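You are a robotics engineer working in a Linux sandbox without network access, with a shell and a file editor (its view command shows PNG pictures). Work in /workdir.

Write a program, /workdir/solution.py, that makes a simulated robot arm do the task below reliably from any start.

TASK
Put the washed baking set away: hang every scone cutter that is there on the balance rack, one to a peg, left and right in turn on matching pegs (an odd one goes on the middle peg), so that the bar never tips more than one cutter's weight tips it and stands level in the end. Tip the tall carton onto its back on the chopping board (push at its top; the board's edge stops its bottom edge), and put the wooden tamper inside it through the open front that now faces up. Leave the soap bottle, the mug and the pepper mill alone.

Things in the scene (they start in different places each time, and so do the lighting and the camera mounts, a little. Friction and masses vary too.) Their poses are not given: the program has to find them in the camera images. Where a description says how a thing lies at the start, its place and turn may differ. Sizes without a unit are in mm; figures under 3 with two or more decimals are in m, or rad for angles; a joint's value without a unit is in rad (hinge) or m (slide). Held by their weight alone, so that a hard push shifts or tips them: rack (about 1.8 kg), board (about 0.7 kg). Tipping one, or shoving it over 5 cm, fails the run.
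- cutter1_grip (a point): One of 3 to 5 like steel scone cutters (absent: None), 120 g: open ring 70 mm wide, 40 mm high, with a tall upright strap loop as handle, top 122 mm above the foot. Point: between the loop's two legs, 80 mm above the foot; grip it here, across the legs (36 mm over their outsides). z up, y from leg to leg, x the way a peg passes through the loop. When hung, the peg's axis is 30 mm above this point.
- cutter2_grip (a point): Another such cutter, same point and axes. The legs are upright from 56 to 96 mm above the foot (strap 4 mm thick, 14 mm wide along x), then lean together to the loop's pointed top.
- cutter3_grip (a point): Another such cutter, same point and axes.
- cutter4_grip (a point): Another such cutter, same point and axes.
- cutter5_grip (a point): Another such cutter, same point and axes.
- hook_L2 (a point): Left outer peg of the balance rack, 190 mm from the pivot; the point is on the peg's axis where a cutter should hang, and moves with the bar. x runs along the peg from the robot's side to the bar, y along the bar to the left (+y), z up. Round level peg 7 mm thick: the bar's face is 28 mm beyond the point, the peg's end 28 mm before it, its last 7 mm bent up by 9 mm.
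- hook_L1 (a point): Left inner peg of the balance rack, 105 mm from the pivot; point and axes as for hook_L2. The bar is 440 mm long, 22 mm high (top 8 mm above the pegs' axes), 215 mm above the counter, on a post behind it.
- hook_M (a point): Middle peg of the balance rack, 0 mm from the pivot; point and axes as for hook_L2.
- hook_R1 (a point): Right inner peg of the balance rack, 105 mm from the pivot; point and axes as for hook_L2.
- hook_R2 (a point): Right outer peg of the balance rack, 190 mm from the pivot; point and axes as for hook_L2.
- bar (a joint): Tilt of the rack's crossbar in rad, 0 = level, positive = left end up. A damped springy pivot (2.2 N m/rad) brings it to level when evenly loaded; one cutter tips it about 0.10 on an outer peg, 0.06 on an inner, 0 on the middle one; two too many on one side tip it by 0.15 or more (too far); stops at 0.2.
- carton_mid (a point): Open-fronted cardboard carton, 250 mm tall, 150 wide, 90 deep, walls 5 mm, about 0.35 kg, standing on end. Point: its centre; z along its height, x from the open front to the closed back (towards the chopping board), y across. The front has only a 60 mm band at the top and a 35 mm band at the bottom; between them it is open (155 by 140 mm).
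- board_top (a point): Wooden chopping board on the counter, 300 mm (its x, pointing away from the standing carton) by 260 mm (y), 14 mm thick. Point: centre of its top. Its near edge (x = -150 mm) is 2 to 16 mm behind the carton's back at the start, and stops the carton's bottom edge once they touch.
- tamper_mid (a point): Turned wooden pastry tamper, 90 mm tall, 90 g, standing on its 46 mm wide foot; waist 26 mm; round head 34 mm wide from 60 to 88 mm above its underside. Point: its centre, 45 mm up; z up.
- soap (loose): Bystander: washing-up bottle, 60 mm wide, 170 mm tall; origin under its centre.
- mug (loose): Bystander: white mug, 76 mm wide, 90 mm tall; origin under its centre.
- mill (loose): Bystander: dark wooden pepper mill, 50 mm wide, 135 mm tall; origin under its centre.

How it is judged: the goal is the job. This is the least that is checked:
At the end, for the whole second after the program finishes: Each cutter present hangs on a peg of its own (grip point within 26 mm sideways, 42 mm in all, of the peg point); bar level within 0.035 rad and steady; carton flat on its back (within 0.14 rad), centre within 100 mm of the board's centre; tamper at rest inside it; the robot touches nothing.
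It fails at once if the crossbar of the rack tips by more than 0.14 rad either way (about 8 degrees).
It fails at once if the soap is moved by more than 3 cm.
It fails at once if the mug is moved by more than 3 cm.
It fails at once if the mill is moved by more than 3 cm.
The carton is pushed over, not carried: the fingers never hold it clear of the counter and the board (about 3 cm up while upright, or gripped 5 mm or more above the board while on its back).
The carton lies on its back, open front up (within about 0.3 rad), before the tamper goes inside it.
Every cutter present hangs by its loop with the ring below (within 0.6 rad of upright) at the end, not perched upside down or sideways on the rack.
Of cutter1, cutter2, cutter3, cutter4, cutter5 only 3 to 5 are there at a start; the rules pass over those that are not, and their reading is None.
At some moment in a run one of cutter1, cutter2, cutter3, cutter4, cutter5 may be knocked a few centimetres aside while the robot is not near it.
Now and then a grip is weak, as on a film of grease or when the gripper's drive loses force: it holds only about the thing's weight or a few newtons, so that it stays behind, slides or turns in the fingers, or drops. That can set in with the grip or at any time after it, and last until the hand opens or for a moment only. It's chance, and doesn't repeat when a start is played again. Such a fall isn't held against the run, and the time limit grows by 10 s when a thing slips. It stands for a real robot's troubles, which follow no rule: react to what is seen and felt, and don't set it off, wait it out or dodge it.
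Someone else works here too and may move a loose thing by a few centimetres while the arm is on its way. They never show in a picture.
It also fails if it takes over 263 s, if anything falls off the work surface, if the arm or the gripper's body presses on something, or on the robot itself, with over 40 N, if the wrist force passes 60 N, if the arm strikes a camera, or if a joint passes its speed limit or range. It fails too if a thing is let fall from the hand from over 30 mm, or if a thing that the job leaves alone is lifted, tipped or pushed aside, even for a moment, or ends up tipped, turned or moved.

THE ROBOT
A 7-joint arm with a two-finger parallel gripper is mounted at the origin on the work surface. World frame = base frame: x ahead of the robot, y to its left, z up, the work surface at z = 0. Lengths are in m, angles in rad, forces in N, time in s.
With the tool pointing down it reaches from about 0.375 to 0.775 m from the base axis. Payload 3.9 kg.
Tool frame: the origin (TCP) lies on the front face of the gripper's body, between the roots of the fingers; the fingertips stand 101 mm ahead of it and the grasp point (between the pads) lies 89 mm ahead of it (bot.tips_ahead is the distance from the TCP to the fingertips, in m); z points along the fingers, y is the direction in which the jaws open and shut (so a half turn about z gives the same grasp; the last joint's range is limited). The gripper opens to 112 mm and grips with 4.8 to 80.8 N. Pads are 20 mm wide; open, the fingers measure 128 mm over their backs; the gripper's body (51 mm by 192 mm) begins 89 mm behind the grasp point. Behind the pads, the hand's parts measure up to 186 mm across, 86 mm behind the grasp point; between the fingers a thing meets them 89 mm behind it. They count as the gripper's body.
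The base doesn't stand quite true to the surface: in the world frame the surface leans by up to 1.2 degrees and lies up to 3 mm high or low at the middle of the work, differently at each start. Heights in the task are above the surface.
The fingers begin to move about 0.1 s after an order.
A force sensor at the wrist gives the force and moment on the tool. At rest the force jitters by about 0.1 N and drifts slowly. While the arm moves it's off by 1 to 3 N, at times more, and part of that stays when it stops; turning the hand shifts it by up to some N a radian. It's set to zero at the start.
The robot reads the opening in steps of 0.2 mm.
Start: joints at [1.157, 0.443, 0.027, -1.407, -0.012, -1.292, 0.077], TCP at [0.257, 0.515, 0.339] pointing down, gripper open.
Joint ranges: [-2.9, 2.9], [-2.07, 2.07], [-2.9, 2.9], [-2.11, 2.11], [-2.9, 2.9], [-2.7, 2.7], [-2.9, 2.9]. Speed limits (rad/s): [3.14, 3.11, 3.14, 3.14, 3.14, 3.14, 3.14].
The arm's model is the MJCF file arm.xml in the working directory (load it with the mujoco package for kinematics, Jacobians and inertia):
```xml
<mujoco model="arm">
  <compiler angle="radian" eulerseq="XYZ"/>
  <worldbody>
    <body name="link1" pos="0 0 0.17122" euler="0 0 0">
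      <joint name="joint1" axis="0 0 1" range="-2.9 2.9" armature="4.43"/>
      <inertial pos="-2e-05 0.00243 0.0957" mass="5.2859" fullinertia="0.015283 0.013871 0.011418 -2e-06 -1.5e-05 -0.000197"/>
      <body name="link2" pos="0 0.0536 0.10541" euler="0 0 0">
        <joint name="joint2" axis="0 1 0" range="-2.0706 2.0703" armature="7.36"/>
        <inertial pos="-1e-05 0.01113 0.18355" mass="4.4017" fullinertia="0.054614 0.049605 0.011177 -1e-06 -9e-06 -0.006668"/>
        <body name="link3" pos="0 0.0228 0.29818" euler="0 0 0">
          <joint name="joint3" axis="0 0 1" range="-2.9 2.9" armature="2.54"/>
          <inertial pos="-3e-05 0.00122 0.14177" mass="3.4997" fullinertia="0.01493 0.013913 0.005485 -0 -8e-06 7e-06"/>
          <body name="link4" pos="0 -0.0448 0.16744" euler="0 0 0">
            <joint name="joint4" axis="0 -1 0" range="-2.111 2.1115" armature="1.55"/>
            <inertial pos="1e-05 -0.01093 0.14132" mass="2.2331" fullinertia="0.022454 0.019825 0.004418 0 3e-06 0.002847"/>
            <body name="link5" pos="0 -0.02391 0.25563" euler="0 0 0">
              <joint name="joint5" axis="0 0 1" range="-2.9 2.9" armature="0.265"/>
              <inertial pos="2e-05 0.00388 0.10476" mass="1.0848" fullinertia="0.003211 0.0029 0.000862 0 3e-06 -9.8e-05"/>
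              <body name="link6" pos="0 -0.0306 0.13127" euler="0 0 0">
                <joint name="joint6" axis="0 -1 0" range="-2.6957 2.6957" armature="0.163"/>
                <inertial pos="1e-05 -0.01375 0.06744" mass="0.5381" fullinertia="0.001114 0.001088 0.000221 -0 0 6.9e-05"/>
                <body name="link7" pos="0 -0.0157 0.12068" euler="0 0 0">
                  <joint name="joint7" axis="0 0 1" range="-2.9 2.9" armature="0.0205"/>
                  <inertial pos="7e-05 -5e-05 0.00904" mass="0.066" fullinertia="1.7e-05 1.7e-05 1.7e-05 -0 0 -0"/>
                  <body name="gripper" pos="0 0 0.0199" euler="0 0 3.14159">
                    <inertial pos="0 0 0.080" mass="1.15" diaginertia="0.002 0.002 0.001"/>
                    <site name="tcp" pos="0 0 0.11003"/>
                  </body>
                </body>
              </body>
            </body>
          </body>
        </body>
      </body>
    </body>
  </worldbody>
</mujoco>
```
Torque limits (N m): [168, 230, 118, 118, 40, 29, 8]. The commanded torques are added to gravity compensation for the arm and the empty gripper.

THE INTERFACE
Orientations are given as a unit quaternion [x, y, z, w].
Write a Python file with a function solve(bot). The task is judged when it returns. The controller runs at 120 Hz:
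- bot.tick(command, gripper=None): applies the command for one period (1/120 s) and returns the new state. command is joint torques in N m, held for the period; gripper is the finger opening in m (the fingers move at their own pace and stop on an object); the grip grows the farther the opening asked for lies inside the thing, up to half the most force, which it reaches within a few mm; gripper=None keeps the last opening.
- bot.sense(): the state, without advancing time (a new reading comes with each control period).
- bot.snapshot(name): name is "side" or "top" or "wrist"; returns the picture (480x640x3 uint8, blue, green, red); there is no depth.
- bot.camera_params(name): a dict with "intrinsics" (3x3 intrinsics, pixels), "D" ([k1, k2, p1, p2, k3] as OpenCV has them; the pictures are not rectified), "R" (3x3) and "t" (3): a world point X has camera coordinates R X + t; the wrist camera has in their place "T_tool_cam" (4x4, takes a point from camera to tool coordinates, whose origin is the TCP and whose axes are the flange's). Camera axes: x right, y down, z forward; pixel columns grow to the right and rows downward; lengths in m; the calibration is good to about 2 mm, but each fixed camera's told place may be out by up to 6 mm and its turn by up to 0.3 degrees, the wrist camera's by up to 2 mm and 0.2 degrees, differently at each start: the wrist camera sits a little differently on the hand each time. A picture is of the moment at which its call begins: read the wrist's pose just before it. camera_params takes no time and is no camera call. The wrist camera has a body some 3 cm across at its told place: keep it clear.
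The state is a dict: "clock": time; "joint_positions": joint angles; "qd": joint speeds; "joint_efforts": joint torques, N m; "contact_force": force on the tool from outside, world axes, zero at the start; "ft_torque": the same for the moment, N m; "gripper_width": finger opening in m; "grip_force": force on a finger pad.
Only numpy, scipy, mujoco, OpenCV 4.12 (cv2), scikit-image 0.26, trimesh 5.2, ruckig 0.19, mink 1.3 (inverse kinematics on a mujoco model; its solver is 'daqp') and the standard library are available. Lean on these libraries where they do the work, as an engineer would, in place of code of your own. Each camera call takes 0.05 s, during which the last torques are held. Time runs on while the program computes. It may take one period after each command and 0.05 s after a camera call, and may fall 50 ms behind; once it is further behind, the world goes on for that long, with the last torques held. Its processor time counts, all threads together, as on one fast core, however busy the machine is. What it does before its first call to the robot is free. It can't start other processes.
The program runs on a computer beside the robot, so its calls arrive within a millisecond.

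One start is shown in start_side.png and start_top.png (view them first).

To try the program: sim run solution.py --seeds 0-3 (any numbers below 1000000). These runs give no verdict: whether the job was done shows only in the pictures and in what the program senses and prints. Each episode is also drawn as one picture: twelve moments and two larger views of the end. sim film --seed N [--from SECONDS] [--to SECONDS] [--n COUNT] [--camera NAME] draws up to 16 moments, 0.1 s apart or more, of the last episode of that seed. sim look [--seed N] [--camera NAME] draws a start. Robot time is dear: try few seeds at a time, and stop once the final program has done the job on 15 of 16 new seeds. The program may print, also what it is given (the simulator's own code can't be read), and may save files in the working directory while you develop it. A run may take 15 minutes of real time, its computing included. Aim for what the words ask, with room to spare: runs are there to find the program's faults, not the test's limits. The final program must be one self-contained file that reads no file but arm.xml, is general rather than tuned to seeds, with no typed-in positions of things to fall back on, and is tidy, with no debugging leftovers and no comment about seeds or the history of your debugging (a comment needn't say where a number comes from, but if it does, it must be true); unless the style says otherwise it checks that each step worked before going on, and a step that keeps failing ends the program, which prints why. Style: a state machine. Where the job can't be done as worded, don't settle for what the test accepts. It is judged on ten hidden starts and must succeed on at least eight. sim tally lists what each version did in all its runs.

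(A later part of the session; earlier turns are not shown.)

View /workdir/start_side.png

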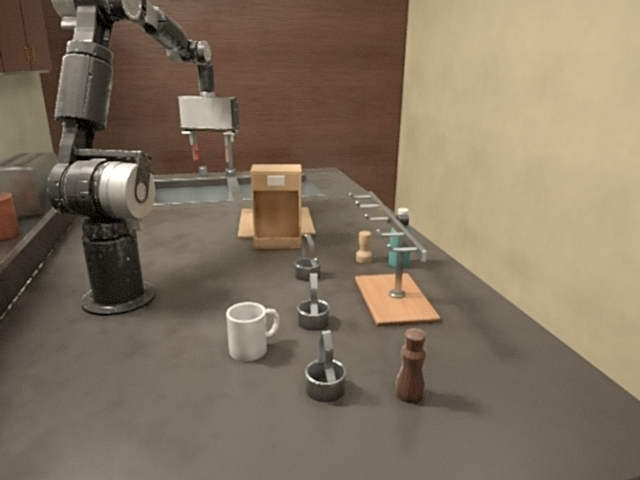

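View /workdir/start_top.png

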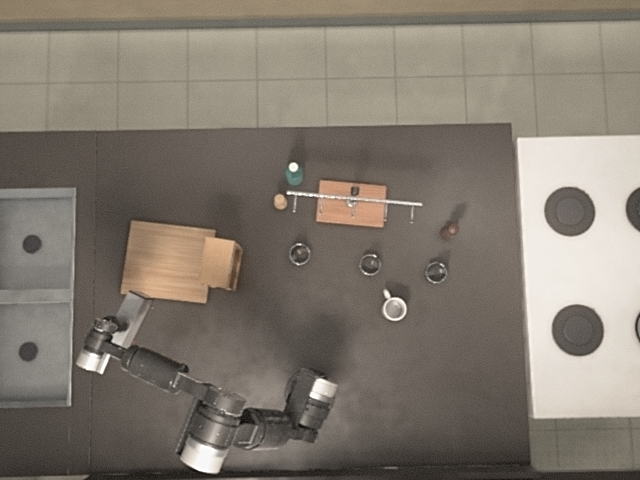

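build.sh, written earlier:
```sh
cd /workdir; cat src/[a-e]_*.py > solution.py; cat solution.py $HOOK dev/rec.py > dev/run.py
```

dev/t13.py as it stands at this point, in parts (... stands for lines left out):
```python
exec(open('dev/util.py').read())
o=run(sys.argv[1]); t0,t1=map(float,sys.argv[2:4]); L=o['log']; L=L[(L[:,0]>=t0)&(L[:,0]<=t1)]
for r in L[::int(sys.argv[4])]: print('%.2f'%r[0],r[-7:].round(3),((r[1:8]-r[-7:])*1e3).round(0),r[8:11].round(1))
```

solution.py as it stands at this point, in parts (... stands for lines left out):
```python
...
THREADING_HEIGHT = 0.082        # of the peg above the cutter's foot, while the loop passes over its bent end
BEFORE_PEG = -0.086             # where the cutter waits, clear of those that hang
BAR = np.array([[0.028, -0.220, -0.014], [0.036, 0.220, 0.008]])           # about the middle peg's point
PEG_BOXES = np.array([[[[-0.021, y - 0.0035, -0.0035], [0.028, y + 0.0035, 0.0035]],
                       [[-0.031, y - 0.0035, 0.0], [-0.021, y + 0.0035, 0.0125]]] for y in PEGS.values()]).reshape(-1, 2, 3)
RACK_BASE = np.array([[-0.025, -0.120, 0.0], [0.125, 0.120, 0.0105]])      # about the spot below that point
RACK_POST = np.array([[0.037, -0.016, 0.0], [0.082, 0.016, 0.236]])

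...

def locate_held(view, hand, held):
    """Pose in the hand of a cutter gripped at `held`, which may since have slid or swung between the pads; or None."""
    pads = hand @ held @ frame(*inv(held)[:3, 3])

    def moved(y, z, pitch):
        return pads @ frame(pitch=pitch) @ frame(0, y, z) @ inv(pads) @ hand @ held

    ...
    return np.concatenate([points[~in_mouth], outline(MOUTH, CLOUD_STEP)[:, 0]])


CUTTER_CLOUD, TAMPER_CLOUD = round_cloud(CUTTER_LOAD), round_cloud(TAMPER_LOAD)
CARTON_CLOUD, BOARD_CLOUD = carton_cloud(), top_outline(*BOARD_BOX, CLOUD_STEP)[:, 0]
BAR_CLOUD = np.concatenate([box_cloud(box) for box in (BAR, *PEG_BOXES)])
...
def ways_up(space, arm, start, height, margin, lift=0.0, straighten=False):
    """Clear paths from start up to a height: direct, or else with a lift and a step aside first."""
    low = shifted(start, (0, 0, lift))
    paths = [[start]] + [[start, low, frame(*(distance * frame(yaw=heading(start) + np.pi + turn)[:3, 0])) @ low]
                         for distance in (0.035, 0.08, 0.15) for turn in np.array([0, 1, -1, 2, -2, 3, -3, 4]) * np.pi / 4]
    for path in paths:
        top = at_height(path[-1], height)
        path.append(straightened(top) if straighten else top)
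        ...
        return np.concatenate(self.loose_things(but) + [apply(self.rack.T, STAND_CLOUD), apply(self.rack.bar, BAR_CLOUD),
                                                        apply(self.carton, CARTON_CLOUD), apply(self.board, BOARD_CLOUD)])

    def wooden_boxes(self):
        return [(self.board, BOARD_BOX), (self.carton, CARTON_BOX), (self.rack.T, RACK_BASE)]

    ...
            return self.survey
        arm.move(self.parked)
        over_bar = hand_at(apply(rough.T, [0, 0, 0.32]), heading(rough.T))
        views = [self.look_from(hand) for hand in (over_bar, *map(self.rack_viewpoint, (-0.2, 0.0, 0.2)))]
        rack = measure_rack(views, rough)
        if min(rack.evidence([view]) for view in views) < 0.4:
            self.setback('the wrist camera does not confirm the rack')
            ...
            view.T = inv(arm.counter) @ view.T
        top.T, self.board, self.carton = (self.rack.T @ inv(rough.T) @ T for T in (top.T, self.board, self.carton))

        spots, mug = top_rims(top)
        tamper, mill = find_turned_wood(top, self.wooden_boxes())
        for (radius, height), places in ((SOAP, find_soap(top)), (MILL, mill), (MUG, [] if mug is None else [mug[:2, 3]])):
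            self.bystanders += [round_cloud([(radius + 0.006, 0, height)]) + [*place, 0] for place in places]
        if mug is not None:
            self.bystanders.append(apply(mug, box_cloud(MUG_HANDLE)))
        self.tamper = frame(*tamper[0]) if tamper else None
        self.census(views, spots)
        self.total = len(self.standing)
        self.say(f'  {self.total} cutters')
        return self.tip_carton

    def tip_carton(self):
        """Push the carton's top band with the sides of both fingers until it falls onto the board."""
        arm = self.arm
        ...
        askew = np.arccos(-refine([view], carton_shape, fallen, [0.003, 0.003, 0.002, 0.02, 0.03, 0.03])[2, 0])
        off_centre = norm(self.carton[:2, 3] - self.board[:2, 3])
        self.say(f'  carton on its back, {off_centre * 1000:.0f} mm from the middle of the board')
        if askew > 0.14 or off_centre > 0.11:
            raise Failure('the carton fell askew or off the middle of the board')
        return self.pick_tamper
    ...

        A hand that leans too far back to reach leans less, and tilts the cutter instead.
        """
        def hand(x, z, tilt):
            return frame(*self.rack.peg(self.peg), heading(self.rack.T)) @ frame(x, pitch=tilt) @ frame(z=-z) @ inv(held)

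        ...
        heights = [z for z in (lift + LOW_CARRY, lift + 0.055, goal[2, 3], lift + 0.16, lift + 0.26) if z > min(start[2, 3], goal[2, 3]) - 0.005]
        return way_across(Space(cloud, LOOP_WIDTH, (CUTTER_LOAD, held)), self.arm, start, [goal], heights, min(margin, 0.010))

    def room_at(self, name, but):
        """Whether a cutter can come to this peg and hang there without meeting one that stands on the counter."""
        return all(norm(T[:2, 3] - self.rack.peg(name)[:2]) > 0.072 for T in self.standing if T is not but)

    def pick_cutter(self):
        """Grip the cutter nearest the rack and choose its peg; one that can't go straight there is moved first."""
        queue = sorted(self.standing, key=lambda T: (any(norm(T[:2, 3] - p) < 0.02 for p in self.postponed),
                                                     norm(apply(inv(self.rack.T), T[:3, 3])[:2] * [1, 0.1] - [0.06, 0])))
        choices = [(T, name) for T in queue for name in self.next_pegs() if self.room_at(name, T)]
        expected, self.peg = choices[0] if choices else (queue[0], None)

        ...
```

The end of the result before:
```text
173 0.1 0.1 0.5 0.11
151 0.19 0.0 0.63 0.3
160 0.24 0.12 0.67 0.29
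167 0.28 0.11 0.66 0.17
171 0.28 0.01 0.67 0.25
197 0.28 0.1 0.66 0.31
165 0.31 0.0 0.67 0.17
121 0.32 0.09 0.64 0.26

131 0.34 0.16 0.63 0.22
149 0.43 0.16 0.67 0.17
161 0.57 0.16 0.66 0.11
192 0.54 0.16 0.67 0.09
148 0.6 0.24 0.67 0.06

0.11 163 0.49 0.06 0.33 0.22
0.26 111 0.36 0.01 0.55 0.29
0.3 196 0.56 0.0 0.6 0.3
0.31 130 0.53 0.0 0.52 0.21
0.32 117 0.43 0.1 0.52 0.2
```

```bash
cd /workdir && cat > dev/t23.py <<'P'
exec(open('dev/util.py').read())
for s in sys.argv[1:]:
    o=run(s); S=o['shots']; ref=S[6]; r=Rack(ref['rack'][0]); boxes=[(ref['board'],BOARD_BOX),(S[5]['carton'],CARTON_BOX),(r.T,RACK_BASE)]
    top=rview(o,0); top.T=inv(ref['counter'])@ref['top_error']@top.T
    m=find_turned_wood(top,boxes)[1][0]; out=[]
    for k in range(1,5):
        v=rview(o,k); v.T=inv(ref['counter'])@v.T
        out.append([((p-m)*1e3).round().tolist() for p in find_turned_wood(v.without(r.overhead()+[apply(r.T,corners(RACK_POST))]),boxes)[1]])
    print(s,m,out)
P
python3 dev/t23.py 106 132 114 135
```

```text
106 [ 0.619  -0.5308] [[[2.0, -23.0]], [[14.0, -13.0]], [[-3.0, 8.0]], [[-5.0, 74.0]]]
132 [ 0.5582 -0.4929] [[[13.0, 32.0]], [[1.0, -4.0]], [[12.0, -30.0]], []]
114 [ 0.5949 -0.5142] [[[2.0, -4.0]], [[4.0, -3.0]], [[-7.0, 11.0]], []]
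135 [ 0.5701 -0.4685] [[[2.0, 36.0]], [], [[-11.0, 28.0]], []]
```

```bash
cd /workdir && python3 - <<'P'
def sub(f,a,b,n=1):
    s=open(f).read(); assert s.count(a)==n,(f,a,s.count(a)); open(f,'w').write(s.replace(a,b))
f='src/e_job.py'
sub(f,'''        views = [self.look_from(hand) for hand in (over_bar, *map(self.rack_viewpoint, (-0.2, 0.0, 0.2)))]
''','''        right, middle, left = map(self.rack_viewpoint, (-0.2, 0.0, 0.2))
        views = [self.look_from(hand) for hand in (right, over_bar, middle, left)]
''')
s=open(f).read(); i=s.index("        spots, mug = top_rims(top)"); j=s.index("    def tip_carton")
s=s[:i]+'''        spots, mug = top_rims(top)
        tamper, mill = find_turned_wood(top, self.wooden_boxes())
        for view in views:
            mill = mill or find_turned_wood(self.below_rack(view), self.wooden_boxes())[1]
        self.bystanders = bystander_clouds(find_soap(top), mill, mug)
        self.tamper = frame(*tamper[0]) if tamper else None
        self.census(views, spots)
        self.total = len(self.standing)
        self.say(f'  {self.total} cutters')
        return self.tip_carton

'''+s[j:]
s=s.replace("off_centre > 0.11","off_centre > 0.10")
open(f,'w').write(s)
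sub('src/d_plan.py','''CUTTER_CLOUD, TAMPER_CLOUD =''','''def bystander_clouds(soap_places, mill_places, mug):
    """Clouds round the things to be left alone, a little wider than they are."""
    things = ((SOAP, soap_places), (MILL, mill_places), (MUG, [] if mug is None else [mug[:2, 3]]))
    clouds = [round_cloud([(radius + 0.006, 0, height)]) + [*place, 0]
              for (radius, height), places in things for place in places]
    return clouds if mug is None else clouds + [apply(mug, box_cloud(MUG_HANDLE))]


CUTTER_CLOUD, TAMPER_CLOUD =''')
P
sh build.sh; python3 - <<'P'
import ast,collections,re
src=open('solution.py').read(); t=ast.parse(src)
words=collections.Counter(re.findall(r'\w+',src))
for n in ast.walk(t):
    if isinstance(n,(ast.FunctionDef,ast.ClassDef)) and words[n.name]<2: print('unused',n.name)
    if isinstance(n,ast.Name) and isinstance(n.ctx,ast.Store) and words[n.id]<2: print('unused',n.id)
    if isinstance(n,ast.Attribute) and isinstance(n.ctx,ast.Store) and words[n.attr]<2: print('unused attr',n.attr)
    if isinstance(n,ast.alias) and words[n.asname or n.name]<2: print('unused import',n.name)
    if isinstance(n,ast.FunctionDef):
        loads={x.id for x in ast.walk(n) if isinstance(x,ast.Name) and isinstance(x.ctx,ast.Load)}
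        for x in ast.walk(n):
            nm=x.id if isinstance(x,ast.Name) and isinstance(x.ctx,ast.Store) else x.arg if isinstance(x,ast.arg) else None
            if nm and nm not in loads and nm not in('_','self'): print('local',n.name,nm)
P
awk 'length>120{print FILENAME":"FNR":"length": "$0}' src/*.py
```

```text
local board_shape eye
local rim_shape eye
unused solve
unused attr target_position
unused attr max_velocity
unused attr control_interface
src/a_head.py:44:124:                        [[-0.031, y - 0.0035, 0.0], [-0.021, y + 0.0035, 0.0125]]] for y in PEGS.values()]).reshape(-1, 2, 3)
src/b_vision.py:174:124:     return (np.abs(norm(points[..., :2], axis=-1) - 0.0335) < 0.0012) & (points[..., 2] > 0) & (points[..., 2] < RIM_HEIGHT)
src/b_vision.py:201:126:     edges, ridges = (unhidden(marks, eye, inside_ring) for marks in (strap_shape(eye)[0], np.concatenate([NO_MARKS, *sides])))
src/b_vision.py:298:124:     chroma = np.hypot(a, b) / (light + 16) * (a > -0.5 * b) * (b > 0)      # red to yellow, as pale wood is when overexposed
src/b_vision.py:440:126:             score += cv2.warpAffine(strength / (strength + 1.2), np.float32([[1, 0, dx], [0, 1, dy]]), score.shape[::-1]) / 24
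src/b_vision.py:452:122:     return refine([view], cutter_shape, search([view], strap_shape, poses), [0.002, 0.002, 0.002, 0.05, 0, 0], (2.5, 1.5))
src/b_vision.py:464:125:     ring = refine([view], ring_shape, search([view], ring_shape, poses, offsets(0.06, 0.003)), [0.004, 0.004, 0, 0.05, 0, 0])
src/b_vision.py:490:123:         shifts = np.array([[0, y, z] for y in np.arange(-0.003, 0.0031, 0.0006) for z in np.arange(-0.036, 0.005, 0.0015)])
src/b_vision.py:514:121:         T, support = relocate(view, tamper_shape, at_height(T, pose_at[2, 3] + floor(apply(T, TAMPER_MID))), 0.008, turn)
src/b_vision.py:553:125:     """Likely places of upright cutters, and the pose of the mug (x to its handle), whose rim is alike but which is white."""
src/c_arm.py:34:123:         self.speed_limit = mink.VelocityLimit(self.model, {f'joint{i}': 1.25 * self.JOINT_SPEED * DT for i in range(1, 8)})
src/c_arm.py:203:126:             return View(image, camera, inv(self.counter) @ self.top_error @ inv(T)).without([apply(hand, corners(HAND_BODY))])
src/d_plan.py:104:123:                          for distance in (0.035, 0.08, 0.15) for turn in np.array([0, 1, -1, 2, -2, 3, -3, 4]) * np.pi / 4]
src/d_plan.py:127:125:     """A path for the loaded hand: up from start, across at the lowest clear height, and to the first of the goals it can."""
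src/d_plan.py:128:133:     goals = list(itertools.islice((goal for goal in goals if (space.gaps(goal) > [margin, 0.002]).all() and arm.can_reach(goal)), 6))
src/e_job.py:4:125: Grasp = collections.namedtuple('Grasp', 'pose opening widths')      # hand in the thing's frame; opening before; widths after
src/e_job.py:25:123: RING_GRASPS = [Grasp(frame(yaw=aside) @ hand_at((-0.015 * abs(aside), 0, 0.022), yaw, sign * angle), 0.094, (0.064, 0.078))
src/e_job.py:41:129:             for pitch in (0, 0.2, -0.2, 0.4, -0.4, 0.6, -0.6, 0.8, -0.8) for turn in sorted(np.arange(-1.8, 1.81, 0.2), key=abs)]
src/e_job.py:88:122:         """Count a thing gone wrong, and give up when the same has gone wrong too often since the last cutter was hung."""
src/e_job.py:105:121:         return np.concatenate(self.loose_things(but) + [apply(self.rack.T, STAND_CLOUD), apply(self.rack.bar, BAR_CLOUD),
src/e_job.py:106:122:                                                         apply(self.carton, CARTON_CLOUD), apply(self.board, BOARD_CLOUD)])
src/e_job.py:179:136:         for ahead in (0.03, 0.0, -0.04, -0.08, 0.06, 0.09):         # of the camera; its sight line meets the bar's level at 0.4 of this
src/e_job.py:227:125:             ways = ((grasp, way_in(around, target, self.arm, thing @ grasp.pose, grasp.opening, margin)) for grasp in grasps)
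src/e_job.py:244:123:             if Space(self.obstacles(but=entry), grasp.opening).passable([path[-2], near, at], 0.003) and arm.can_reach(at):
src/e_job.py:282:133:             if arm.goal[2, 3] > hand[2, 3] + above and arm.move(shifted(hand, (0, 0, above)), speed, 50, lambda force: force[2] > 3):
src/e_job.py:390:122:         plan = self.plan_grasp(tamper, tamper, TAMPER_CLOUD, [(grasps, margin, self.way_to_carton) for margin in MARGINS])
src/e_job.py:481:128:         self.census(views, [p for p in top_rims(top)[0] if all(norm(p - self.rack.peg(name)[:2]) > 0.05 for name in self.hung)])
src/e_job.py:489:133:             if len(self.fallen) < missing and all(norm(spot - p) > 0.05 for p in tried) and self.arm.can_reach(self.viewpoint(spot)):
src/e_job.py:501:136:         solids = [apply(self.carton, corners(CARTON_BOX)), apply(self.rack.T, corners(RACK_POST + [[-0.01, -0.006, 0], [0, 0.006, 0]]))]
src/e_job.py:502:123:         for (T, box), axis, side in itertools.product(((self.board, BOARD_BOX), (self.rack.T, RACK_BASE)), (0, 1), (0, 1)):
src/e_job.py:550:122:         grid = apply(self.rack.T, [[x, y, 0] for x in np.arange(-0.28, 0.16, 0.03) for y in np.arange(-0.42, 0.43, 0.03)])
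src/e_job.py:563:129:         goals = (shifted(hand, (0, 0, LOW_CARRY)) for hand in downs if space.gaps(hand)[0] > margin and self.arm.can_reach(hand))
src/e_job.py:587:128:                 if any(hand.gaps(T @ grasp.pose)[0] > 0.02 and self.arm.can_reach(T @ grasp.pose) for grasp in RING_GRASPS[:4]):
src/e_job.py:600:121:             names = [name for name in (('L2', 'R2') if 'L1' in self.hung else ('L1', 'R1')) if name[0] != self.last_side]
src/e_job.py:606:125:         """The hand pose that has the held cutter `along` its peg from the peg's point, with the peg `height` above its foot.
src/e_job.py:611:121:             return frame(*self.rack.peg(self.peg), heading(self.rack.T)) @ frame(x, pitch=tilt) @ frame(z=-z) @ inv(held)
src/e_job.py:614:126:                  if self.arm.can_reach(hand(BEFORE_PEG, THREADING_HEIGHT, tilt)) and self.arm.can_reach(hand(0, 0.135, tilt)))
src/e_job.py:619:145:         heights = [z for z in (lift + LOW_CARRY, lift + 0.055, goal[2, 3], lift + 0.16, lift + 0.26) if z > min(start[2, 3], goal[2, 3]) - 0.005]
src/e_job.py:620:126:         return way_across(Space(cloud, LOOP_WIDTH, (CUTTER_LOAD, held)), self.arm, start, [goal], heights, min(margin, 0.010))
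src/e_job.py:629:121:                                                      norm(apply(inv(self.rack.T), T[:3, 3])[:2] * [1, 0.1] - [0.06, 0])))
src/e_job.py:684:141:         before, threaded, touching = (self.on_peg(self.held, BEFORE_PEG), self.on_peg(self.held), self.on_peg(self.held, height=CUTTER_HANG))
```

```bash
cd /workdir && cp solution.py dev/before_tidy.py && python3 - <<'P'
def sub(f,a,b,n=1):
    s=open(f).read(); assert s.count(a)==n,(f,a,s.count(a)); open(f,'w').write(s.replace(a,b))
f='src/a_head.py'
s=open(f).read(); i=s.index('PEG_BOXES ='); j=s.index('RACK_BASE =')
s=s[:i]+'''PEG_SHANK = np.array([[-0.021, -0.0035, -0.0035], [0.028, 0.0035, 0.0035]])
PEG_END = np.array([[-0.031, -0.0035, 0.0], [-0.021, 0.0035, 0.0125]])
PEG_BOXES = [box + [0, y, 0] for y in PEGS.values() for box in (PEG_SHANK, PEG_END)]
'''+s[j:]
s=s.replace("# about the spot below that point","# about the spot below the middle peg's point"); open(f,'w').write(s)
f='src/b_vision.py'
sub(f,"    return (np.abs(norm(points[..., :2], axis=-1) - 0.0335) < 0.0012) & (points[..., 2] > 0) & (points[..., 2] < RIM_HEIGHT)",
"    radius, z = norm(points[..., :2], axis=-1), points[..., 2]\n    return (np.abs(radius - 0.0335) < 0.0012) & (z > 0) & (z < RIM_HEIGHT)")
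sub(f,"    edges, ridges = (unhidden(marks, eye, inside_ring) for marks in (strap_shape(eye)[0], np.concatenate([NO_MARKS, *sides])))",
"    edges = unhidden(strap_shape(eye)[0], eye, inside_ring)\n    ridges = unhidden(np.concatenate([NO_MARKS, *sides]), eye, inside_ring)")
sub(f,"    chroma = np.hypot(a, b) / (light + 16) * (a > -0.5 * b) * (b > 0)      # red to yellow, as pale wood is when overexposed",
"    warm = (b > 0) & (a > -0.5 * b)         # from red to the yellow of overexposed pale wood\n    chroma = np.hypot(a, b) / (light + 16) * warm")
sub(f,"            score += cv2.warpAffine(strength / (strength + 1.2), np.float32([[1, 0, dx], [0, 1, dy]]), score.shape[::-1]) / 24",
"            to_centre = np.float32([[1, 0, dx], [0, 1, dy]])\n            score += cv2.warpAffine(strength / (strength + 1.2), to_centre, score.shape[::-1]) / 24")
sub(f,"    return refine([view], cutter_shape, search([view], strap_shape, poses), [0.002, 0.002, 0.002, 0.05, 0, 0], (2.5, 1.5))",
"    T = search([view], strap_shape, poses)\n    return refine([view], cutter_shape, T, [0.002, 0.002, 0.002, 0.05, 0, 0], (2.5, 1.5))")
sub(f,"    ring = refine([view], ring_shape, search([view], ring_shape, poses, offsets(0.06, 0.003)), [0.004, 0.004, 0, 0.05, 0, 0])",
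"    ring = search([view], ring_shape, poses, offsets(0.06, 0.003))\n    ring = refine([view], ring_shape, ring, [0.004, 0.004, 0, 0.05, 0, 0])")
sub(f,"        shifts = np.array([[0, y, z] for y in np.arange(-0.003, 0.0031, 0.0006) for z in np.arange(-0.036, 0.005, 0.0015)])\n","")
sub(f,"    pads = hand @ held @ frame(*inv(held)[:3, 3])\n","    pads = hand @ held @ frame(*inv(held)[:3, 3])\n    shifts = np.array([[0, y, z] for y in np.arange(-5, 6) * 0.0006 for z in np.arange(-0.036, 0.005, 0.0015)])\n")
sub(f,"        T, support = relocate(view, tamper_shape, at_height(T, pose_at[2, 3] + floor(apply(T, TAMPER_MID))), 0.008, turn)",
"        T = at_height(T, pose_at[2, 3] + floor(apply(T, TAMPER_MID)))\n        T, support = relocate(view, tamper_shape, T, 0.008, turn)")
sub(f,'"""Likely places of upright cutters, and the pose of the mug (x to its handle), whose rim is alike but which is white."""','"""Likely places of upright cutters, and the pose (x to the handle) of the mug: the white thing with such a rim."""')
f='src/c_arm.py'
sub(f,"        self.speed_limit = mink.VelocityLimit(self.model, {f'joint{i}': 1.25 * self.JOINT_SPEED * DT for i in range(1, 8)})",
"        largest_step = 1.25 * self.JOINT_SPEED * DT\n        self.speed_limit = mink.VelocityLimit(self.model, {f'joint{i}': largest_step for i in range(1, 8)})")
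sub(f,"            return View(image, camera, inv(self.counter) @ self.top_error @ inv(T)).without([apply(hand, corners(HAND_BODY))])",
"            view = View(image, camera, inv(self.counter) @ self.top_error @ inv(T))\n            return view.without([apply(hand, corners(HAND_BODY))])")
f='src/d_plan.py'
s=open(f).read(); i=s.index("    paths = [[start]] + "); j=s.index("    for path in paths:")
s=s[:i]+'''    directions = heading(start) + np.pi + np.array([0, 1, -1, 2, -2, 3, -3, 4]) * np.pi / 4
    steps = [distance * frame(yaw=yaw)[:3, 0] for distance in (0.035, 0.08, 0.15) for yaw in directions]
    paths = [[start]] + [[start, low, shifted(low, step)] for step in steps]
'''+s[j:]; open(f,'w').write(s)
sub(f,'"""A path for the loaded hand: up from start, across at the lowest clear height, and to the first of the goals it can."""','"""A path for the loaded hand: up from start, across at the lowest clear height, and to one of the goals."""')
sub(f,"    goals = list(itertools.islice((goal for goal in goals if (space.gaps(goal) > [margin, 0.002]).all() and arm.can_reach(goal)), 6))",
"    free = (goal for goal in goals if (space.gaps(goal) > [margin, 0.002]).all() and arm.can_reach(goal))\n    goals = list(itertools.islice(free, 6))")
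f='src/e_job.py'
sub(f,"Grasp = collections.namedtuple('Grasp', 'pose opening widths')      # hand in the thing's frame; opening before; widths after",
"# The hand's pose in the thing's frame, the opening to come with, and the range of widths that a good grip has.\nGrasp = collections.namedtuple('Grasp', 'pose opening widths')")
sub(f,"0.022), yaw, sign * angle), 0.094, (0.064, 0.078))","0.022), yaw, sign * angle),\n                     0.094, (0.064, 0.078))")
sub(f,"0.8, -0.8) for turn in sorted(","0.8, -0.8)\n            for turn in sorted(")
sub(f,"Count a thing gone wrong, and give up when the same has gone wrong too often since the last cutter was hung.","Count a thing gone wrong; give up when it has done so too often since the last cutter was hung.")
s=open(f).read(); i=s.index("        return np.concatenate(self.loose_things(but) + [apply"); j=s.index("    def wooden_boxes")
s=s[:i]+'''        fixed = ((self.rack.T, STAND_CLOUD), (self.rack.bar, BAR_CLOUD), (self.carton, CARTON_CLOUD),
                 (self.board, BOARD_CLOUD))
        return np.concatenate(self.loose_things(but) + [apply(T, cloud) for T, cloud in fixed])

'''+s[j:]; open(f,'w').write(s)
sub(f,'''        for ahead in (0.03, 0.0, -0.04, -0.08, 0.06, 0.09):         # of the camera; its sight line meets the bar's level at 0.4 of this
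            if abs(x + 0.4 * ahead - BAR[:, 0].mean()) > 0.030 or abs(y) > 0.28:
''','''        for ahead in (0.03, 0.0, -0.04, -0.08, 0.06, 0.09):         # of the camera, from the spot
            at_bar_level = x + 0.4 * ahead
            if abs(at_bar_level - BAR[:, 0].mean()) > 0.030 or abs(y) > 0.28:
''')
sub(f,"            ways = ((grasp, way_in(around, target, self.arm, thing @ grasp.pose, grasp.opening, margin)) for grasp in grasps)",
"            ways = ((grasp, way_in(around, target, self.arm, thing @ grasp.pose, grasp.opening, margin))\n                    for grasp in grasps)")
sub(f,"            if Space(self.obstacles(but=entry), grasp.opening).passable([path[-2], near, at], 0.003) and arm.can_reach(at):",
"            space = Space(self.obstacles(but=entry), grasp.opening)\n            if space.passable([path[-2], near, at], 0.003) and arm.can_reach(at):")
sub(f,"            if arm.goal[2, 3] > hand[2, 3] + above and arm.move(shifted(hand, (0, 0, above)), speed, 50, lambda force: force[2] > 3):",
"            goal = shifted(hand, (0, 0, above))\n            if arm.goal[2, 3] > goal[2, 3] and arm.move(goal, speed, 50, until=lambda force: force[2] > 3):")
sub(f,"        plan = self.plan_grasp(tamper, tamper, TAMPER_CLOUD, [(grasps, margin, self.way_to_carton) for margin in MARGINS])",
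"        choices = [(grasps, margin, self.way_to_carton) for margin in MARGINS]\n        plan = self.plan_grasp(tamper, tamper, TAMPER_CLOUD, choices)")
sub(f,"        self.census(views, [p for p in top_rims(top)[0] if all(norm(p - self.rack.peg(name)[:2]) > 0.05 for name in self.hung)])",
"        loaded = [self.rack.peg(name)[:2] for name in self.hung]\n        self.census(views, [spot for spot in top_rims(top)[0] if all(norm(spot - peg) > 0.05 for peg in loaded)])")
sub(f,"            if len(self.fallen) < missing and all(norm(spot - p) > 0.05 for p in tried) and self.arm.can_reach(self.viewpoint(spot)):",
"            new = all(norm(spot - p) > 0.05 for p in tried)\n            if len(self.fallen) < missing and new and self.arm.can_reach(self.viewpoint(spot)):")
sub(f,"        solids = [apply(self.carton, corners(CARTON_BOX)), apply(self.rack.T, corners(RACK_POST + [[-0.01, -0.006, 0], [0, 0.006, 0]]))]\n        for (T, box), axis, side in itertools.product(((self.board, BOARD_BOX), (self.rack.T, RACK_BASE)), (0, 1), (0, 1)):",
"        post = RACK_POST + [[-0.01, -0.006, 0], [0, 0.006, 0]]\n        solids = [apply(self.carton, corners(CARTON_BOX)), apply(self.rack.T, corners(post))]\n        slabs = (self.board, BOARD_BOX), (self.rack.T, RACK_BASE)\n        for (T, box), axis, side in itertools.product(slabs, (0, 1), (0, 1)):")
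sub(f,"        grid = apply(self.rack.T, [[x, y, 0] for x in np.arange(-0.28, 0.16, 0.03) for y in np.arange(-0.42, 0.43, 0.03)])",
"        grid = apply(self.rack.T, [[x, y, 0] for x, y in cells((-0.28, -0.42), (0.16, 0.43), 0.03).reshape(-1, 2)])")
sub(f,"for hand in downs if space.gaps(hand)[0] > margin and self.arm.can_reach(hand))","for hand in downs\n                 if space.gaps(hand)[0] > margin and self.arm.can_reach(hand))")
sub(f,"                if any(hand.gaps(T @ grasp.pose)[0] > 0.02 and self.arm.can_reach(T @ grasp.pose) for grasp in RING_GRASPS[:4]):",
"                regrips = [T @ grasp.pose for grasp in RING_GRASPS[:4]]\n                if any(hand.gaps(pose)[0] > 0.02 and self.arm.can_reach(pose) for pose in regrips):")
sub(f,"            names = [name for name in (('L2', 'R2') if 'L1' in self.hung else ('L1', 'R1')) if name[0] != self.last_side]",
"            pair = ('L2', 'R2') if 'L1' in self.hung else ('L1', 'R1')\n            names = [name for name in pair if name[0] != self.last_side]")
sub(f,"The hand pose that has the held cutter `along` its peg from the peg's point, with the peg `height` above its foot.","Hand pose with the held cutter `along` its peg from the peg's point, and the peg `height` above its foot.")
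s=open(f).read(); i=s.index("        def hand(x, z, tilt):"); j=s.index("    def room_at")
s=s[:i]+'''        peg = frame(*self.rack.peg(self.peg), heading(self.rack.T))

        def hand(x, z, tilt):
            return peg @ frame(x, pitch=tilt) @ frame(z=-z) @ inv(held)

        def within_reach(tilt):
            return all(self.arm.can_reach(hand(x, z, tilt)) for x, z in ((BEFORE_PEG, THREADING_HEIGHT), (0, 0.135)))

        return hand(along, height, next(filter(within_reach, (0, 0.08, 0.16, 0.24)), 0))

    def way_to_peg(self, cloud, start, held, margin):
        goal, lift = self.on_peg(held, BEFORE_PEG), start[2, 3] - (start @ held)[2, 3]
        heights = [z for z in (lift + LOW_CARRY, lift + 0.055, goal[2, 3], lift + 0.16, lift + 0.26)
                   if z > min(start[2, 3], goal[2, 3]) - 0.005]
        space = Space(cloud, LOOP_WIDTH, (CUTTER_LOAD, held))
        return way_across(space, self.arm, start, [goal], heights, min(margin, 0.010))

'''+s[j:]
i=s.index("        queue = sorted(self.standing, key="); j=s.index("        choices = [(T, name) for T in queue")
s=s[:i]+'''        def rank(T):
            x, y, _ = apply(inv(self.rack.T), T[:3, 3])
            return any(norm(T[:2, 3] - spot) < 0.02 for spot in self.postponed), np.hypot(x - 0.06, 0.1 * y)

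        queue = sorted(self.standing, key=rank)
'''+s[j:]
open(f,'w').write(s)
sub(f,"        before, threaded, touching = (self.on_peg(self.held, BEFORE_PEG), self.on_peg(self.held), self.on_peg(self.held, height=CUTTER_HANG))",
"        before, threaded = self.on_peg(self.held, BEFORE_PEG), self.on_peg(self.held)\n        touching = self.on_peg(self.held, height=CUTTER_HANG)")
P
sh build.sh; awk 'length>120{print FILENAME":"FNR":"length": "$0}' src/*.py; python3 dev/mc.py 113 116; python3 dev/mc2.py 103 104; sed -n '/^class Job/,$p' solution.py | sed -n 1,330p
```

```text
113 tamper (z74 yaw0.22 p0.00) 0.3s | L1 p0.0 z133 1.6s CLEAR[   2 -230](z107 yaw-1.57 p-0.45) r0.63 1.4s R1 p0.0 z138 0.1s M p0.0 z18 0.1s
114 tamper (z74 yaw0.23 p0.00) 0.3s | L1 p0.3 z133 1.4s CLEAR[-33 222](z107 yaw1.82 p-0.45) r0.46 1.0s R1 p0.0 z138 0.2s L2 p0.0 z133 0.9s R2 p0.0 z55 0.1s
115 tamper (z74 yaw0.18 p0.00) 0.4s | CLEAR[ 29 184](z107 yaw1.57 p-0.90) r0.61 3.0s L1 p0.0 z260 0.9s R1 p0.3 z138 0.2s L2 p0.1 z133 1.2s R2 p0.0 z55 0.2s M p0.0 z18 0.1s
103 [-60 175] r0.51 dir0.5 b2.1 z56 lean1.57 1.5+2.5s b0.9 z75 lean0.05 0.3+0.2s | tamper [233 437] r0.82 ok 0.7s
103 [-70  90] r0.52 dir1.1 b2.1 z188 lean1.57 2.8+1.6s b0.9 z75 lean0.05 0.2+0.2s | tamper [148 300] r0.72 ok 0.5s
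class Job:
    """The state machine: each state is a method that acts, checks the outcome and returns the next state."""

    MOVED_AT_MOST = 0.095       # how far a knocked cutter is followed without a new count

    def __init__(self, bot):
        self.arm = Arm(bot)
        self.parked = at_height(self.arm.goal, 0.32)
        self.rack = self.board = self.carton = self.tamper = None
        self.bystanders = []    # a point cloud each
        self.stage = 'carton'   # what is being worked on: 'carton', 'tamper' or 'cutters'
        self.stowed = False     # whether the tamper is in the carton
        self.total = 0          # how many cutters there are
        self.standing = []      # poses of the cutters that stand on the counter
        self.fallen = []        # and of those that lie on their sides
        self.postponed = []     # places of cutters that can't be gripped as things stand
        self.hung = set()       # names of the loaded pegs
        self.most_hung = 0      # the best count of them so far
        self.last_side = None   # 'L' or 'R': where the latest cutter went
        self.held = None        # pose in the hand of the thing gripped
        self.peg = None         # where the cutter in the hand is to go
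        self.lost_at = None     # where the hand was at the latest trouble
        self.resume = None      # the state that carries the thing in the hand on its way
        self.setbacks = collections.Counter()

    def run(self):
        state = self.survey
        try:
            while state:
                self.say(state.__name__)
                try:
                    state = state()
                except (Bump, Slip) as trouble:
                    self.setback(f'{type(trouble).__name__.lower()} in {state.__name__}', trouble)
                    state = self.recover
        except Failure as reason:
            self.say(f'giving up: {reason}')

    def say(self, text):
        print(f"{self.arm.state['clock']:6.1f} s  {text}")

    def setback(self, kind, detail=None, limit=6):
        """Count a thing gone wrong; give up when it has done so too often since the last cutter was hung."""
        self.say(f'  {kind}' + (f' ({detail})' if detail else ''))
        self.setbacks[kind] += 1
        if self.setbacks[kind] >= limit:
            raise Failure(f'{kind}, {limit} times')

    # ------------------------------------------------------------ what is where

    def loose_things(self, but=None):
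        """Point clouds of the cutters, the tamper and the bystanders, but for one thing given by its pose."""
        clouds = [apply(T, CUTTER_CLOUD) for T in self.standing + self.fallen if T is not but]
        clouds += [self.rack.peg(name) - [0, 0, CUTTER_HANG] + CUTTER_CLOUD for name in self.hung]
        if self.tamper is not None and self.tamper is not but:
            clouds.append(apply(self.tamper, TAMPER_CLOUD))
        return clouds + self.bystanders

    def obstacles(self, but=None):
        fixed = ((self.rack.T, STAND_CLOUD), (self.rack.bar, BAR_CLOUD), (self.carton, CARTON_CLOUD),
                 (self.board, BOARD_CLOUD))
        return np.concatenate(self.loose_things(but) + [apply(T, cloud) for T, cloud in fixed])

    def wooden_boxes(self):
        return [(self.board, BOARD_BOX), (self.carton, CARTON_BOX), (self.rack.T, RACK_BASE)]

    def floor(self, point):
        """Height of what a thing at this place would stand on."""
        if self.carton[2, 2] < 0.5 and (np.abs(apply(inv(self.carton), point)[1:]) < CARTON[1:] / 2).all():
            return BOARD[2] + CARTON_WALL
        for T, (low, high) in ((self.board, BOARD_BOX), (self.rack.T, RACK_BASE)):
            local = apply(inv(T), point)[:2]
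            if (local > low[:2]).all() and (local < high[:2]).all():
                return high[2]
        return 0.0

    def in_carton(self, tamper):
        return self.floor(apply(tamper, TAMPER_MID)) > BOARD[2]

    def mouth(self):
        return apply(self.carton, MOUTH.mean(0))

    def rims(self, view, centre, reach):
        return wrist_rims(self.below_rack(view).without(self.bystanders), centre, reach)

    def note_cutters(self, view, centre, reach):
        """Enter the standing cutters that a view shows near a place, each instead of the entry it most likely is."""
        rims = self.rims(view, centre, reach)
        distances = np.array([[norm(T[:2, 3] - rim[:2, 3]) for T in self.standing] for rim in rims])
        distances = np.minimum(distances.reshape(len(rims), len(self.standing)), self.MOVED_AT_MOST)
        known = {i: j for i, j in zip(*linear_sum_assignment(distances)) if distances[i, j] < self.MOVED_AT_MOST}
        for i, rim in enumerate(rims):
            if i in known:
                self.standing[known[i]] = rim
            else:
                self.standing.append(rim)
        return rims

    def note_hung(self, hung):
        for name in hung - self.hung - {'M'}:
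            self.last_side = name[0]
        if len(hung) > self.most_hung:
            self.most_hung = len(hung)
            self.setbacks.clear()
        if hung != self.hung:
            self.hung, self.postponed = hung, []

    def census(self, views, spots):
        """List the standing cutters anew, going to look wherever wrist views and the top picture's spots disagree."""
        self.standing = []
        for view in views:
            self.add_cutters(view, view.eye, 0.32)
        seen = [T[:2, 3] for T in self.standing]
        self.standing = [T for T in self.standing if any(norm(T[:2, 3] - spot) < 0.03 for spot in spots)]
        for spot in seen + spots:
            if all(norm(T[:2, 3] - spot) > 0.05 for T in self.standing) and self.arm.can_reach(self.viewpoint(spot)):
                self.add_cutters(self.look_from(self.viewpoint(spot)), spot, 0.15)

    def add_cutters(self, view, centre, reach):
        for rim in self.rims(view, centre, reach):
            self.standing = [T for T in self.standing if norm(T[:2, 3] - rim[:2, 3]) > 0.06] + [rim]

    def forget(self, cutter):
        self.standing, self.fallen = ([T for T in poses if T is not cutter] for poses in (self.standing, self.fallen))

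    # ------------------------------------------------------------ looking

    def below_rack(self, view):
        return view.without(self.rack.overhead())

    def viewpoint(self, spot):
        """A hand pose from which the wrist camera looks down on a spot, past the bar."""
        x, y, _ = apply(inv(self.rack.T), [*spot[:2], 0])
        yaw = heading(self.rack.T) if abs(y) < 0.36 else np.arctan2(spot[1], spot[0])
        for ahead in (0.03, 0.0, -0.04, -0.08, 0.06, 0.09):         # of the camera, from the spot
            at_bar_level = x + 0.4 * ahead
            if abs(at_bar_level - BAR[:, 0].mean()) > 0.030 or abs(y) > 0.28:
                break
        return hand_at((*(spot[:2] + (ahead - 0.07) * np.array([np.cos(yaw), np.sin(yaw)])), SAFE_HEIGHT), yaw)

    def rack_viewpoint(self, y):
        return hand_at(apply(self.rack.T, [-0.12, y, 0.32]), heading(self.rack.T), 0.28)

    def look_from(self, hand):
        self.rise()
        self.arm.wait(DT, OPEN)
        self.arm.cross(hand)
        return self.arm.look()

    def look_from_above(self):
        """The top picture, with the arm swung back to where it started."""
        self.rise()
        self.arm.cross(self.parked)
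        return self.arm.look('top')

    def rack_moved(self, view):
        """Follow the rack if the view shows that it has been moved."""
        before = self.rack
        if view.sees(apply(before.bar, np.linspace(*BAR, 20))).mean() > 0.2:
            self.rack = before.followed(view)
        if self.rack is not before:
            self.say(f'  the rack has moved by {separation(self.rack.T, before.T) * 1000:.0f} mm')
        return self.rack is not before

    # ------------------------------------------------------------ moves that states share

    def rise(self):
        """Take the empty hand up to the safe height, straightening it on the way if it can't get there otherwise."""
        arm = self.arm
        if arm.goal[2, 3] < SAFE_HEIGHT - 0.002:
            space = Space(self.obstacles(), arm.width)
            paths = (path for straighten in (False, True) for margin in MARGINS
                     for path in ways_up(space, arm, arm.goal, SAFE_HEIGHT, margin, straighten=straighten))
            path = next(paths, None)
            if path:
                arm.follow(path, 0.3)
            else:
                arm.move(straightened(at_height(arm.goal, SAFE_HEIGHT)), 0.08, 8)

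    def plan_grasp(self, thing, entry, cloud, choices):
        """The first of the choices (grasps, margin, way_on) with a clear way in and on: (grasp, path in), or None."""
        around, target = self.obstacles(but=entry), apply(thing, cloud)
        for grasps, margin, way_on in choices:
            ways = ((grasp, way_in(around, target, self.arm, thing @ grasp.pose, grasp.opening, margin))
                    for grasp in grasps)
            for grasp, path in itertools.islice(((grasp, path) for grasp, path in ways if path), 5):
                if way_on(around, path[-1], inv(grasp.pose), margin):
                    return grasp, path
        return None

    def take(self, thing, entry, grasp, path, sight):
        """Go in along a path and grip the thing, checking on it with sight(view, pose).  True if it is in the hand."""
        arm = self.arm
        arm.wait(DT, grasp.opening)
        arm.cross(path[0])
        arm.follow(path[1:-1], 0.3, 8)

        view = arm.look()
        seen = None if self.rack_moved(view) else sight(self.below_rack(view), thing)
        if seen is not None:
            near, at = (seen @ inv(thing) @ hand for hand in path[-2:])
            space = Space(self.obstacles(but=entry), grasp.opening)
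            if space.passable([path[-2], near, at], 0.003) and arm.can_reach(at):
                if separation(near, arm.goal) > 0.006:
                    arm.move(near, 0.2, 5)
                try:
                    arm.move(at, 0.10, 5)
                except Bump:
                    arm.move(near, 0.10, 50)
                    raise
                again = sight(self.below_rack(arm.look()), seen)
                if again is not None and norm(again[:2, 3] - seen[:2, 3]) < 0.006 and arm.grip(*grasp.widths):
                    self.held = inv(grasp.pose)
                    return True
        self.setback('no grip: the thing was not where expected')
        arm.fingers(grasp.opening)
        arm.follow(path[-2::-1], 0.3, 8)
        return False

    def way_on(self, planner, complaint):
        """The path that a planner finds for the thing in the hand, with the widest margin it can."""
        cloud = self.obstacles()
        for margin in (*MARGINS, 0.002):
            path = planner(cloud, self.arm.goal, self.held, margin)
            if path:
                return path
        raise Bump(complaint)

    def lowered(self, hand, held, cloud):
        """The hand's pose when the thing in it, whose points these are, has come straight down to rest."""
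        points = apply(hand @ held, cloud)
        return shifted(hand, (0, 0, self.floor(points.mean(0)) - points[:, 2].min()))

    def put_down(self, hand):
        """Lower the load until it lands, at about this hand pose, and let go."""
        arm = self.arm
        arm.wants_firm_grip = False
        if arm.goal[2, 3] > hand[2, 3] + 0.030:
            arm.move(shifted(hand, (0, 0, 0.030)), 0.25, 6)
        for above, speed in ((0.005, 0.05), (-0.004, 0.012)):
            goal = shifted(hand, (0, 0, above))
            if arm.goal[2, 3] > goal[2, 3] and arm.move(goal, speed, 50, until=lambda force: force[2] > 3):
                break
        self.let_go()

    def let_go(self):
        """Open the fingers and draw them back off the thing, if there is room to."""
        arm = self.arm
        arm.fingers(min(max(arm.gripped or 0, LOOP_WIDTH) + 0.026, OPEN))
        self.held = None
        back = shifted(arm.goal, -0.06 * arm.goal[:3, 2])
        if arm.can_reach(back) and Space(self.obstacles(), arm.width).passable([arm.goal, back], 0.004):
            arm.move(back, 0.25, 8)

    # ------------------------------------------------------------ states: survey and carton

    def survey(self):
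        """Find everything in the top picture, then measure the rack, the counter and the cutters with the wrist."""
        arm = self.arm
        top = arm.look('top')
        self.board, self.carton = find_board_and_carton(top)
        self.rack = rough = find_rack(top, self.board)
        if min(rough.evidence([top]), evidence([top], board_shape, self.board)[0]) < 0.35:
            self.setback('rack or board not found')
            return self.survey
        arm.move(self.parked)
        over_bar = hand_at(apply(rough.T, [0, 0, 0.32]), heading(rough.T))
        right, middle, left = map(self.rack_viewpoint, (-0.2, 0.0, 0.2))
        views = [self.look_from(hand) for hand in (right, over_bar, middle, left)]
        rack = measure_rack(views, rough)
        if min(rack.evidence([view]) for view in views) < 0.4:
            self.setback('the wrist camera does not confirm the rack')
            arm.cross(self.parked)
            return self.survey

        # The rack's base gives the counter's plane, and its place shows the top camera's error.
        self.rack = Rack(frame(*rack.T[:2, 3], 0, heading(rack.T)))
        arm.counter, arm.top_error = rack.T @ inv(self.rack.T), rack.T @ inv(rough.T)
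        arm.goal = inv(arm.counter) @ arm.goal
        for view in views:
            view.T = inv(arm.counter) @ view.T
        top.T, self.board, self.carton = (self.rack.T @ inv(rough.T) @ T for T in (top.T, self.board, self.carton))

        spots, mug = top_rims(top)
        tamper, mill = find_turned_wood(top, self.wooden_boxes())
        for view in views:
            mill = mill or find_turned_wood(self.below_rack(view), self.wooden_boxes())[1]
        self.bystanders = bystander_clouds(find_soap(top), mill, mug)
        self.tamper = frame(*tamper[0]) if tamper else None
        self.census(views, spots)
        self.total = len(self.standing)
        self.say(f'  {self.total} cutters')
        return self.tip_carton

    def tip_carton(self):
        """Push the carton's top band with the sides of both fingers until it falls onto the board."""
        arm = self.arm
        view = self.look_from(hand_at(apply(self.carton, [-0.075, 0, 0.195]), heading(self.carton)))
        carton, support = relocate(view, carton_shape, self.carton, 0.06, 0.25)
        if support < 0.35:
            self.setback('standing carton not found')
            return self.check_carton
        self.carton = carton

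        def fingertips(lean, ahead):
            """The hand against the top band when the carton leans about its bottom back edge, and a little ahead."""
            edge = carton @ frame(CARTON[0] / 2 + ahead - 0.010, 0, -CARTON[2] / 2, pitch=lean)
            return hand_at(apply(edge, [-CARTON[0], 0, 0.222]) + [0, 0, 0.012], heading(carton))

        arm.wait(DT, 0.060)
        arm.move(at_height(fingertips(0, -0.025), SAFE_HEIGHT))
        arm.move(fingertips(0, -0.025), 0.1, 5)
        arm.follow([fingertips(0.28, 0.005), fingertips(0.56, 0.012)], 0.08, 10)
        arm.wait(0.5)
        return self.check_carton

    def check_carton(self):
        """See that the carton lies on its back on the board."""
        fallen = at_height(self.carton @ frame(0.165, pitch=np.pi / 2), BOARD[2] + CARTON[0] / 2)
        self.arm.move(at_height(self.arm.goal, 0.32), 0.3)
        view = self.look_from(hand_at(apply(self.carton, [0.125, 0, 0.215]), heading(self.carton)))
        fallen, support = relocate(view, carton_shape, fallen, 0.07, 0.35)
        if support < 0.4:
            self.setback('the carton is not on its back')
            return self.tip_carton
        self.carton, self.board = fallen, relocate(view, board_shape, self.board, 0.04, 0.1)[0]
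        askew = np.arccos(-refine([view], carton_shape, fallen, [0.003, 0.003, 0.002, 0.02, 0.03, 0.03])[2, 0])
        off_centre = norm(self.carton[:2, 3] - self.board[:2, 3])
        self.say(f'  carton on its back, {off_centre * 1000:.0f} mm from the middle of the board')
        if askew > 0.14 or off_centre > 0.10:
```

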